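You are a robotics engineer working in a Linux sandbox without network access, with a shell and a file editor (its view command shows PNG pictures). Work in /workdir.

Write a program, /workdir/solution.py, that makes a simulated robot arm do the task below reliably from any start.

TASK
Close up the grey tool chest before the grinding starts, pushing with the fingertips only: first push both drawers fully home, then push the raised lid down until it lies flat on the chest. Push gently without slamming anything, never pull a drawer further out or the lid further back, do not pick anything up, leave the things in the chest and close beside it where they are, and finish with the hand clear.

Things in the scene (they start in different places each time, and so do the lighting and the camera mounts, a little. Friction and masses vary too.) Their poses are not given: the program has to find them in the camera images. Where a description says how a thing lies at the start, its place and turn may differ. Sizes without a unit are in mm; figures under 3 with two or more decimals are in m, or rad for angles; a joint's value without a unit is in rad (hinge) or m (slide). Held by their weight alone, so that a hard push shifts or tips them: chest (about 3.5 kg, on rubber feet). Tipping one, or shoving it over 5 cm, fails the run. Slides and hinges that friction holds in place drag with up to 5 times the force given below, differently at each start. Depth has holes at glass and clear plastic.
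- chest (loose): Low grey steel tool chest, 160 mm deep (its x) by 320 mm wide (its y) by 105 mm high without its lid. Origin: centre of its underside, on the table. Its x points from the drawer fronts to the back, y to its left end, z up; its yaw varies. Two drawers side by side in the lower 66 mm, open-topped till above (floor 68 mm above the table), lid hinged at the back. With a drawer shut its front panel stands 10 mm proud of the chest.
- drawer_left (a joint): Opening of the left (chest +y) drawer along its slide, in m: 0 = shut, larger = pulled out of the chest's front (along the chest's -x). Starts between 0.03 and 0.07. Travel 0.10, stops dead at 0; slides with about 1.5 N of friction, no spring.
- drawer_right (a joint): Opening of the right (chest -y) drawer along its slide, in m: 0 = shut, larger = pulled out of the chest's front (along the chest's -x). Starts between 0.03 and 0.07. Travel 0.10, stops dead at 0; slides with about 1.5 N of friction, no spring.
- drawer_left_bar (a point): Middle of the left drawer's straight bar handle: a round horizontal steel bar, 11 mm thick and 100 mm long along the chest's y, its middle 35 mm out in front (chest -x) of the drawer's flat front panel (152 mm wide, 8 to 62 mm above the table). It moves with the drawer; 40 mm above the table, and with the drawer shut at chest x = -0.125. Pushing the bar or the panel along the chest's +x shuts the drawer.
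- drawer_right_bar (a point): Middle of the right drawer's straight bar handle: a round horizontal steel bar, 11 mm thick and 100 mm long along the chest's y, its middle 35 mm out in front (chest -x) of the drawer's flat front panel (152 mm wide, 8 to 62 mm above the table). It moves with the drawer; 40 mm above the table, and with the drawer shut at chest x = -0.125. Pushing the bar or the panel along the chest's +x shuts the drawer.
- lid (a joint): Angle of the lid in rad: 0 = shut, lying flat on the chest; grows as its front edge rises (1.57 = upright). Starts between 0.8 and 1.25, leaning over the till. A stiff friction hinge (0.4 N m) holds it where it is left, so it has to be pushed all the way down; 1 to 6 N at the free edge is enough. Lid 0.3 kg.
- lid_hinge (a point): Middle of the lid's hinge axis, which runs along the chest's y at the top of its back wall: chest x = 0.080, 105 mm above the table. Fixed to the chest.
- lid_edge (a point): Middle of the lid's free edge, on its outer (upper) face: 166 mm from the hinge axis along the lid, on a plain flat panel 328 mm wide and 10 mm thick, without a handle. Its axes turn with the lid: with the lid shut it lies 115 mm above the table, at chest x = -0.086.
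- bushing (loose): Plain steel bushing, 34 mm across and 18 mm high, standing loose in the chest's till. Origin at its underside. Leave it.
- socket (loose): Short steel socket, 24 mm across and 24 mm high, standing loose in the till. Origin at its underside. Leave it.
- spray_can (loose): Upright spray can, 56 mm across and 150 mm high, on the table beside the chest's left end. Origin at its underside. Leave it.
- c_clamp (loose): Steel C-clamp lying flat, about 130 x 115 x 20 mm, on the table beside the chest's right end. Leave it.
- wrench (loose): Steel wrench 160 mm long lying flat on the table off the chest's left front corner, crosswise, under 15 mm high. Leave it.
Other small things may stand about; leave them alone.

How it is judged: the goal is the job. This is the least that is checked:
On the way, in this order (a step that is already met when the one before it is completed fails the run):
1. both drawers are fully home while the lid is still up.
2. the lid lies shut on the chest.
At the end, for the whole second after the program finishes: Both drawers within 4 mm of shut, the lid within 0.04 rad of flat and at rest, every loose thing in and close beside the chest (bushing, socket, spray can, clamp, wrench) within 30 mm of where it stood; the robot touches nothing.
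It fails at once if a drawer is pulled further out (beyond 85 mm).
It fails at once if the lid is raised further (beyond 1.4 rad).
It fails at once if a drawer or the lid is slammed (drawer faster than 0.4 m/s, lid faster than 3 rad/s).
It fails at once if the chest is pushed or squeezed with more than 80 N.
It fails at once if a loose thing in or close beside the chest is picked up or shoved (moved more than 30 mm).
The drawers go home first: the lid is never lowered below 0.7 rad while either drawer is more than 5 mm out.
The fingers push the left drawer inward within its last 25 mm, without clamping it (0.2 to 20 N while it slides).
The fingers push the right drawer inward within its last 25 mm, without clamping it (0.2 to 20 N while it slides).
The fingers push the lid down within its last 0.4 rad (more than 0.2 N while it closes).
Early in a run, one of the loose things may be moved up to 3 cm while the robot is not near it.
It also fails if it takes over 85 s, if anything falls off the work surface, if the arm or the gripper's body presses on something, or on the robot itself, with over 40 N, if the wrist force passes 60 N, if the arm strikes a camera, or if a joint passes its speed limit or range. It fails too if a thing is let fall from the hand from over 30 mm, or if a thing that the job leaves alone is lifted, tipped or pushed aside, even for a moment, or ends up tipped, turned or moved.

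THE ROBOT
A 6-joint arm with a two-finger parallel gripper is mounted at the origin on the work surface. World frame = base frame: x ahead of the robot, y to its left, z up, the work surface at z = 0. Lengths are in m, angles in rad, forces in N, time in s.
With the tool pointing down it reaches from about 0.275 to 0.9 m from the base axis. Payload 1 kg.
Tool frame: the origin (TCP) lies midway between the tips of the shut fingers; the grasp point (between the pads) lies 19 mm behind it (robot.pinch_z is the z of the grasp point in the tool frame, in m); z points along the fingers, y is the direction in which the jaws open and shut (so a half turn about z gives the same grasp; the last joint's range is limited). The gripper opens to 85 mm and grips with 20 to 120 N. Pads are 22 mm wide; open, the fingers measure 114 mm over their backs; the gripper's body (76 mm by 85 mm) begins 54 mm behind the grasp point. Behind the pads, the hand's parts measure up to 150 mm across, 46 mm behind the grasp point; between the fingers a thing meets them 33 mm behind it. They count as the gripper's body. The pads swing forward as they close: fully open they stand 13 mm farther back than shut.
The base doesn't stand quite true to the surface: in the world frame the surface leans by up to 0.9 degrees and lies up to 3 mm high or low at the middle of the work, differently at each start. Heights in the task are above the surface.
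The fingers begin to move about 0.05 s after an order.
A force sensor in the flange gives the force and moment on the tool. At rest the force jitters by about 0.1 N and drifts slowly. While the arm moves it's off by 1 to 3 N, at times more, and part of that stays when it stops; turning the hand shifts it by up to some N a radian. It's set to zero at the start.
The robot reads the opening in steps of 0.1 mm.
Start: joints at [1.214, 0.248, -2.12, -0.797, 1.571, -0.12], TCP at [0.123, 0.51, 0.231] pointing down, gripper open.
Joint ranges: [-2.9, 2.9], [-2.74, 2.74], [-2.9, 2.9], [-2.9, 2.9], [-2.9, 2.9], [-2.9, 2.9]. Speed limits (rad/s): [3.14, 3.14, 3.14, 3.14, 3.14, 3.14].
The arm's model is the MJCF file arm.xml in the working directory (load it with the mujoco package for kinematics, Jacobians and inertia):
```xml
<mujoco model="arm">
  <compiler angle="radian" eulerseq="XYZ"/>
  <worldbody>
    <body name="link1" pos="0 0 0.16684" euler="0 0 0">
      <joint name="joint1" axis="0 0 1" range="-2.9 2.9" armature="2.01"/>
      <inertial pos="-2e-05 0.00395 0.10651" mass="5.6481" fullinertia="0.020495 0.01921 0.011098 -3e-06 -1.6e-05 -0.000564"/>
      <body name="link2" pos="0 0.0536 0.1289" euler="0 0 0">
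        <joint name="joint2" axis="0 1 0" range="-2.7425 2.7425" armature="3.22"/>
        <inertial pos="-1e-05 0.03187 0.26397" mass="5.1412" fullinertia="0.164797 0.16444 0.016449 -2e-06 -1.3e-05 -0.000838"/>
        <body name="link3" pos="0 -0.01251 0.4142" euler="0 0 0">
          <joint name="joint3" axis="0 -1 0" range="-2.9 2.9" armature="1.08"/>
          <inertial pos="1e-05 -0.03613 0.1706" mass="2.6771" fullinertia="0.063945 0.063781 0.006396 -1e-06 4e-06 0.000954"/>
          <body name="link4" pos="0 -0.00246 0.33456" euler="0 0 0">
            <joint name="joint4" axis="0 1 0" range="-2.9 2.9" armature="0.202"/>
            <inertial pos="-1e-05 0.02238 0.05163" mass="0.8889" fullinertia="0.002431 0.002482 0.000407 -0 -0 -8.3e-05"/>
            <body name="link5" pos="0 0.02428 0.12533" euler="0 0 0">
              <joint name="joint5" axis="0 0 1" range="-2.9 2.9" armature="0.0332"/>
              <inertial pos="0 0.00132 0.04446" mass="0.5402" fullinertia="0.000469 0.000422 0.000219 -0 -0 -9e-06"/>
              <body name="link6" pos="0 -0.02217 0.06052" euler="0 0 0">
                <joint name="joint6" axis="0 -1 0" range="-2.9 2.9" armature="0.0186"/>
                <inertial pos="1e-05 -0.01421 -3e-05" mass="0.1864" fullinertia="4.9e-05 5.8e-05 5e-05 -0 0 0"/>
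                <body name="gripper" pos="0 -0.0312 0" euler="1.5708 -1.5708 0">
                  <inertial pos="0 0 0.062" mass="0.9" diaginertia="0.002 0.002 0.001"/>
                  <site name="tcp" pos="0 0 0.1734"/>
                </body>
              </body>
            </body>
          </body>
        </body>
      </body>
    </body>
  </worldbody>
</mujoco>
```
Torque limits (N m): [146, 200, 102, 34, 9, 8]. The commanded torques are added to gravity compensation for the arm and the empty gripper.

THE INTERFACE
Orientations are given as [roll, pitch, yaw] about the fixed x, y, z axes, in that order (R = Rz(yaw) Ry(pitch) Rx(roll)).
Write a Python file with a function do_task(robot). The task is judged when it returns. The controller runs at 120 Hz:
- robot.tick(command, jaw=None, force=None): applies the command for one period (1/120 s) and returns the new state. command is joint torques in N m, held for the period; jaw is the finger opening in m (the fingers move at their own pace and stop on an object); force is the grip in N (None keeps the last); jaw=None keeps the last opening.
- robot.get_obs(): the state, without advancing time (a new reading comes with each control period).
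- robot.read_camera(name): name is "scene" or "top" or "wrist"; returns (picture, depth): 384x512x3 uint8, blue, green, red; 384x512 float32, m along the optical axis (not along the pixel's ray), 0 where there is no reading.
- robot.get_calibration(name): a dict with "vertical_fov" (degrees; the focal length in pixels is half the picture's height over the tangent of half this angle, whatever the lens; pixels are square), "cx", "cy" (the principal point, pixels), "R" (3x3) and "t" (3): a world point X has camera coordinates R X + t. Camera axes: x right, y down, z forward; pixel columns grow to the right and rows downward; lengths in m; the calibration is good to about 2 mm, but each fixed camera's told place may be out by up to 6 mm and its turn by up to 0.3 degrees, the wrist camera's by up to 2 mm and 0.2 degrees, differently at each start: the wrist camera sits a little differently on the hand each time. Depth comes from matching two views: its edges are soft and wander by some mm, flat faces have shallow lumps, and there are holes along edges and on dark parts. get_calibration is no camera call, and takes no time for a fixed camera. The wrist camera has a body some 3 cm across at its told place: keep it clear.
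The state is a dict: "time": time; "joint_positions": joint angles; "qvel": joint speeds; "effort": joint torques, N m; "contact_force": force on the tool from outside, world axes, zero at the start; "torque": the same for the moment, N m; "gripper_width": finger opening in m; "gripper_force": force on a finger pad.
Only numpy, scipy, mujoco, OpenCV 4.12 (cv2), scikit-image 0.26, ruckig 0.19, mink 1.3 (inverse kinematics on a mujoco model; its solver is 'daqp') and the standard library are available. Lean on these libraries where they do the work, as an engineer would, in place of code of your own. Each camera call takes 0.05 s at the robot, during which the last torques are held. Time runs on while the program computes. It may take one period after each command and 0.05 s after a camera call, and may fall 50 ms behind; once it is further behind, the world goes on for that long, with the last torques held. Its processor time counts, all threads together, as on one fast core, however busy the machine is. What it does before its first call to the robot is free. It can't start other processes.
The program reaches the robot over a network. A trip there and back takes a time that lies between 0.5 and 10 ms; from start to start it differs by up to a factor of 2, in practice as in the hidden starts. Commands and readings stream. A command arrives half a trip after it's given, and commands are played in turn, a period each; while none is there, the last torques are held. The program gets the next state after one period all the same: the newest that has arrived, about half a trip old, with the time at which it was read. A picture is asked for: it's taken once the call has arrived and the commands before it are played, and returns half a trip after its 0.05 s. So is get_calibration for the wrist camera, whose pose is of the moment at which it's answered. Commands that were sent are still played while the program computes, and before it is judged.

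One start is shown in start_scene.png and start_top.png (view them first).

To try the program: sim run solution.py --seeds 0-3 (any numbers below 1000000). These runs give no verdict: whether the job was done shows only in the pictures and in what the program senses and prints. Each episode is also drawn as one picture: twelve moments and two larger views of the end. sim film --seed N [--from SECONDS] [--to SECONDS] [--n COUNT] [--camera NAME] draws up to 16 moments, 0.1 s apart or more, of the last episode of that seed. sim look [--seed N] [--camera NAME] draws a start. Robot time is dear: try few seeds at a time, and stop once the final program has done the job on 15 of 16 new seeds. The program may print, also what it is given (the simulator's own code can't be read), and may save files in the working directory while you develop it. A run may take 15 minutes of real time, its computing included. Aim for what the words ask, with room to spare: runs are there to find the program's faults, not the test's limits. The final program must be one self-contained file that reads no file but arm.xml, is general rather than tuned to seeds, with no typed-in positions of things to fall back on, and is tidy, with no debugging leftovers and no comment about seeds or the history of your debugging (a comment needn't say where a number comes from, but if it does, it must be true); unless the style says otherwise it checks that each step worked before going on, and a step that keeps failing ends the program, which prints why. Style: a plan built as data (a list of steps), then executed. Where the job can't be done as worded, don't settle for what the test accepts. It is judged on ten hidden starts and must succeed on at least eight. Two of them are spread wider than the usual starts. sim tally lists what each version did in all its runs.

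View /workdir/start_scene.png

View /workdir/start_top.png

```bash
cd /workdir; ls -la; cat arm.xml | head -5; sim --help; nproc; python -V
```

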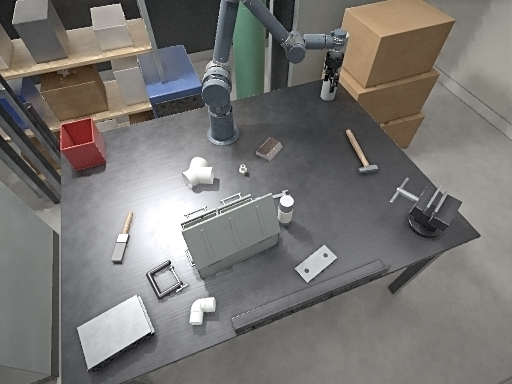

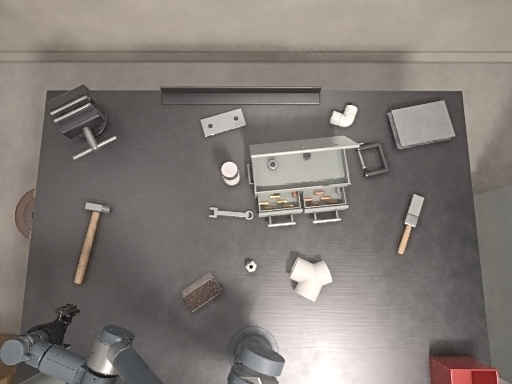

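```text
total 536
drwxr-xr-x  3 agent agent   4096 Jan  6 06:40 .
drwxr-xr-x 23 root  root    4096 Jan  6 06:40 ..
-rw-r--r--  1 agent agent   2079 Jan  1  1970 arm.xml
drwxr-xr-x  2 agent agent   4096 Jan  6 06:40 pics
-rw-r--r--  1 agent agent 278918 Jan  1  1970 start_scene.png
-rw-r--r--  1 agent agent 245781 Jan  1  1970 start_top.png
<mujoco model="arm">
  <compiler angle="radian" eulerseq="XYZ"/>
  <worldbody>
    <body name="link1" pos="0 0 0.16684" euler="0 0 0">
      <joint name="joint1" axis="0 0 1" range="-2.9 2.9" armature="2.01"/>
usage: sim [-h] {run,look,film,tally} ...

positional arguments:
  {run,look,film,tally}

options:
  -h, --help            show this help message and exit
4
Python 3.13.15
```

```bash
cd /workdir; sim run --help; sim look --help; sim film --help; ls pics
cat > grab.py <<'E'
import numpy as np, pickle, time, os
def do_task(robot):
    d={}
    o=robot.get_obs(); print(o, robot.pinch_z, [a for a in dir(robot) if a[0]!='_'])
    for n in ("scene","top","wrist"):
        c=robot.get_calibration(n); im,de=robot.read_camera(n)
        d[n]=(c,im,de); print(n,c)
    d['obs']=o
    i=0
    while os.path.exists(f'data/g{i}.pkl'): i+=1
    pickle.dump(d,open(f'data/g{i}.pkl','wb'))
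E
mkdir -p data; sim run grab.py --seeds 0-3; ls data pics
```

```text
usage: sim run [-h] [--seeds SEEDS] [--film] program

positional arguments:
  program

options:
  -h, --help     show this help message and exit
  --seeds SEEDS
  --film
usage: sim look [-h] [--seed SEED] [--camera CAMERA]

options:
  -h, --help       show this help message and exit
  --seed SEED
  --camera CAMERA
usage: sim film [-h] [--seed SEED] [--from START] [--to STOP] [--n N]
                [--camera CAMERA]

options:
  -h, --help       show this help message and exit
  --seed SEED
  --from START
  --to STOP
  --n N
  --camera CAMERA
seed 0: ran (1.47 s)
  peaks (forces smoothed over 0.04 s; joint_speed as a share of its limit): {'wrist_N': 1.26, 'joint_speed': 0.02}
  printed:
    {'time': 0.0, 'joint_positions': array([ 1.21392097,  0.25295034, -2.12683645, -0.79126657,  1.57083349,
           -0.12011735]), 'qvel': array([ 7.55223215e-04, -4.36478823e-04, -1.52515061e-03, -6.33201506e-04,
           -1.25563420e-03, -4.97055304e-05]), 'effort': array([-1.97201093e-02, -2.05029873e+01,  1.23937380e+01, -3.33994253e+00,
           -4.21797041e-03,  2.22686083e-03]), 'contact_force': array([0., 0., 0.]), 'torque': array([-4.95534687e-05, -6.97233136e-04,  4.21763575e-04]), 'gripper_force': 0.0, 'gripper_width': 0.085405} -0.0187 ['Unreachable', 'get_calibration', 'get_obs', 'pinch_z', 'read_camera', 'tick']
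    scene {'vertical_fov': 64.63596941739216, 'cx': 255.50108671354155, 'cy': 192.47465886501996, 'R': array([[ 0.34083632,  0.94005114,  0.01159565],
           [ 0.77060836, -0.27229346, -0.57621092],
           [-0.53851031,  0.20532931, -0.81721877]]), 't': array([-0.17470675, -0.32152026,  1.59343094])}
    top {'vertical_fov': 55.77173062030306, 'cx': 254.65789377721651, 'cy': 191.6036003257656, 'R': array([[-0.02506917, -0.99962999, -0.01055576],
           [-0.97672575,  0.02674206, -0.21281841],
           [ 0.21302195,  0.0049749 , -0.97703475]]), 't': array([-0.01147843,  0.57466911,  1.1912709 ])}
    wrist {'vertical_fov': 58.85169712754602, 'cx': 256.12897869571583, 'cy': 197.74417218342236, 'R': array([[ 0.97223654, -0.23399785, -0.00105679],
           [-0.22162532, -0.92226043,  0.31673004],
           [-0.07508878, -0.30770231, -0.94851514]]), 't': array([-0.00142395,  0.4523907 ,  0.53683655])}
seed 1: ran (1.47 s)
  peaks (forces smoothed over 0.04 s; joint_speed as a share of its limit): {'wrist_N': 1.27, 'joint_speed': 0.02}
  printed:
    {'time': 0.0, 'joint_positions': array([ 1.21401884,  0.25287574, -2.12692478, -0.79125433,  1.57088632,
           -0.12009643]), 'qvel': array([-2.83563742e-04,  2.95565662e-04, -1.30382467e-03, -6.97546570e-05,
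            1.63382413e-03,  1.26041737e-03]), 'effort': array([-2.67422815e-01, -2.02084572e+01,  1.25309689e+01, -3.35103949e+00,
           -6.38237315e-03,  5.09344773e-03]), 'contact_force': array([0., 0., 0.]), 'torque': array([0.00808133, 0.00538724, 0.00304513]), 'gripper_force': 0.0, 'gripper_width': 0.085405} -0.0187 ['Unreachable', 'get_calibration', 'get_obs', 'pinch_z', 'read_camera', 'tick']
    scene {'vertical_fov': 64.63596941739216, 'cx': 255.50108671354155, 'cy': 192.47465886501996, 'R': array([[ 0.37613755,  0.92656276,  0.00141112],
           [ 0.73982647, -0.29941449, -0.60250125],
           [-0.55783271,  0.22766733, -0.79811669]]), 't': array([-0.20336905, -0.3062545 ,  1.57426901])}
    top {'vertical_fov': 55.77173062030306, 'cx': 254.65789377721651, 'cy': 191.6036003257656, 'R': array([[-3.96682321e-02, -9.99178017e-01, -8.34998033e-03],
           [-9.77143463e-01,  4.05373493e-02, -2.08680082e-01],
           [ 2.08847036e-01, -1.18841216e-04, -9.77948312e-01]]), 't': array([0.01266513, 0.57190153, 1.21478551])}
    wrist {'vertical_fov': 58.85169712754602, 'cx': 256.12897869571583, 'cy': 197.74417218342236, 'R': array([[ 0.97225748, -0.23391061, -0.00110883],
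           [-0.22152584, -0.92228124,  0.31673902],
           [-0.07511127, -0.30770625, -0.94851208]]), 't': array([-0.00139707,  0.45235338,  0.53683429])}
seed 2: ran (1.46 s)
  peaks (forces smoothed over 0.04 s; joint_speed as a share of its limit): {'wrist_N': 1.27, 'joint_speed': 0.02}
  printed:
    {'time': 0.0, 'joint_positions': array([ 1.21391797,  0.2529761 , -2.12682392, -0.79127215,  1.57081489,
           -0.12008969]), 'qvel': array([-0.00047109, -0.00064231,  0.00093465,  0.00053353,  0.00090584,
           -0.00115531]), 'effort': array([ 3.96775688e-02, -2.05826310e+01,  1.23613613e+01, -3.33729879e+00,
           -1.73505624e-03, -3.81145447e-03]), 'contact_force': array([0., 0., 0.]), 'torque': array([-0.00012406,  0.00117404,  0.00088534]), 'gripper_force': 0.0, 'gripper_width': 0.085405} -0.0187 ['Unreachable', 'get_calibration', 'get_obs', 'pinch_z', 'read_camera', 'tick']
    scene {'vertical_fov': 64.63596941739216, 'cx': 255.50108671354155, 'cy': 192.47465886501996, 'R': array([[ 0.33404865,  0.94255515, -0.00113817],
           [ 0.77019033, -0.27365695, -0.57612389],
           [-0.54334001,  0.1915768 , -0.81736159]]), 't': array([-0.16110651, -0.34203189,  1.59060457])}
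    top {'vertical_fov': 55.77173062030306, 'cx': 254.65789377721651, 'cy': 191.6036003257656, 'R': array([[-0.10180894, -0.99477106, -0.00809147],
           [-0.9703828 ,  0.10109755, -0.21940032],
           [ 0.21907112, -0.01448509, -0.97560137]]), 't': array([0.03277877, 0.57652375, 1.21153101])}
    wrist {'vertical_fov': 58.85169712754602, 'cx': 256.12897869571583, 'cy': 197.74417218342236, 'R': array([[ 0.97223156, -0.2340186 , -0.00104377],
           [-0.22164927, -0.9222558 ,  0.31672677],
           [-0.07508257, -0.30770041, -0.94851624]]), 't': array([-0.00143177,  0.45240386,  0.53683302])}
seed 3: ran (1.46 s)
  peaks (forces smoothed over 0.04 s; joint_speed as a share of its limit): {'wrist_N': 1.27, 'joint_speed': 0.02}
  printed:
    {'time': 0.0, 'joint_positions': array([ 1.21381118,  0.25296827, -2.12683742, -0.79127383,  1.57074965,
           -0.1201003 ]), 'qvel': array([-0.00071809,  0.00078128,  0.00014328,  0.00083464, -0.00030174,
           -0.00080098]), 'effort': array([ 3.08558231e-01, -2.05649994e+01,  1.23707595e+01, -3.33103080e+00,
            1.43260629e-02, -7.01347567e-04]), 'contact_force': array([0., 0., 0.]), 'torque': array([-0.00636198,  0.00099646,  0.0048499 ]), 'gripper_force': 0.0, 'gripper_width': 0.085405} -0.0187 ['Unreachable', 'get_calibration', 'get_obs', 'pinch_z', 'read_camera', 'tick']
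    scene {'vertical_fov': 64.63596941739216, 'cx': 255.50108671354155, 'cy': 192.47465886501996, 'R': array([[ 0.34265678,  0.93944973,  0.00453137],
           [ 0.77516513, -0.28000368, -0.56631878],
           [-0.53075923,  0.19756553, -0.82417383]]), 't': array([-0.16519976, -0.34674192,  1.585904  ])}
    top {'vertical_fov': 55.77173062030306, 'cx': 254.65789377721651, 'cy': 191.6036003257656, 'R': array([[ 0.02313912, -0.99968314, -0.00990945],
           [-0.97924209, -0.02066723, -0.20163776],
           [ 0.20136907,  0.01436947, -0.97941003]]), 't': array([-0.01082468,  0.55102952,  1.21892286])}
    wrist {'vertical_fov': 58.85169712754602, 'cx': 256.12897869571583, 'cy': 197.74417218342236, 'R': array([[ 9.72208785e-01, -2.34113557e-01, -9.59455144e-04],
           [-2.21764632e-01, -9.22225174e-01,  3.16735184e-01],
           [-7.50368343e-02, -3.07719955e-01, -9.48513523e-01]]), 't': array([-0.00146971,  0.45239323,  0.53683928])}
4 run
data:
g0.pkl
g1.pkl
g2.pkl
g3.pkl

pics:
```

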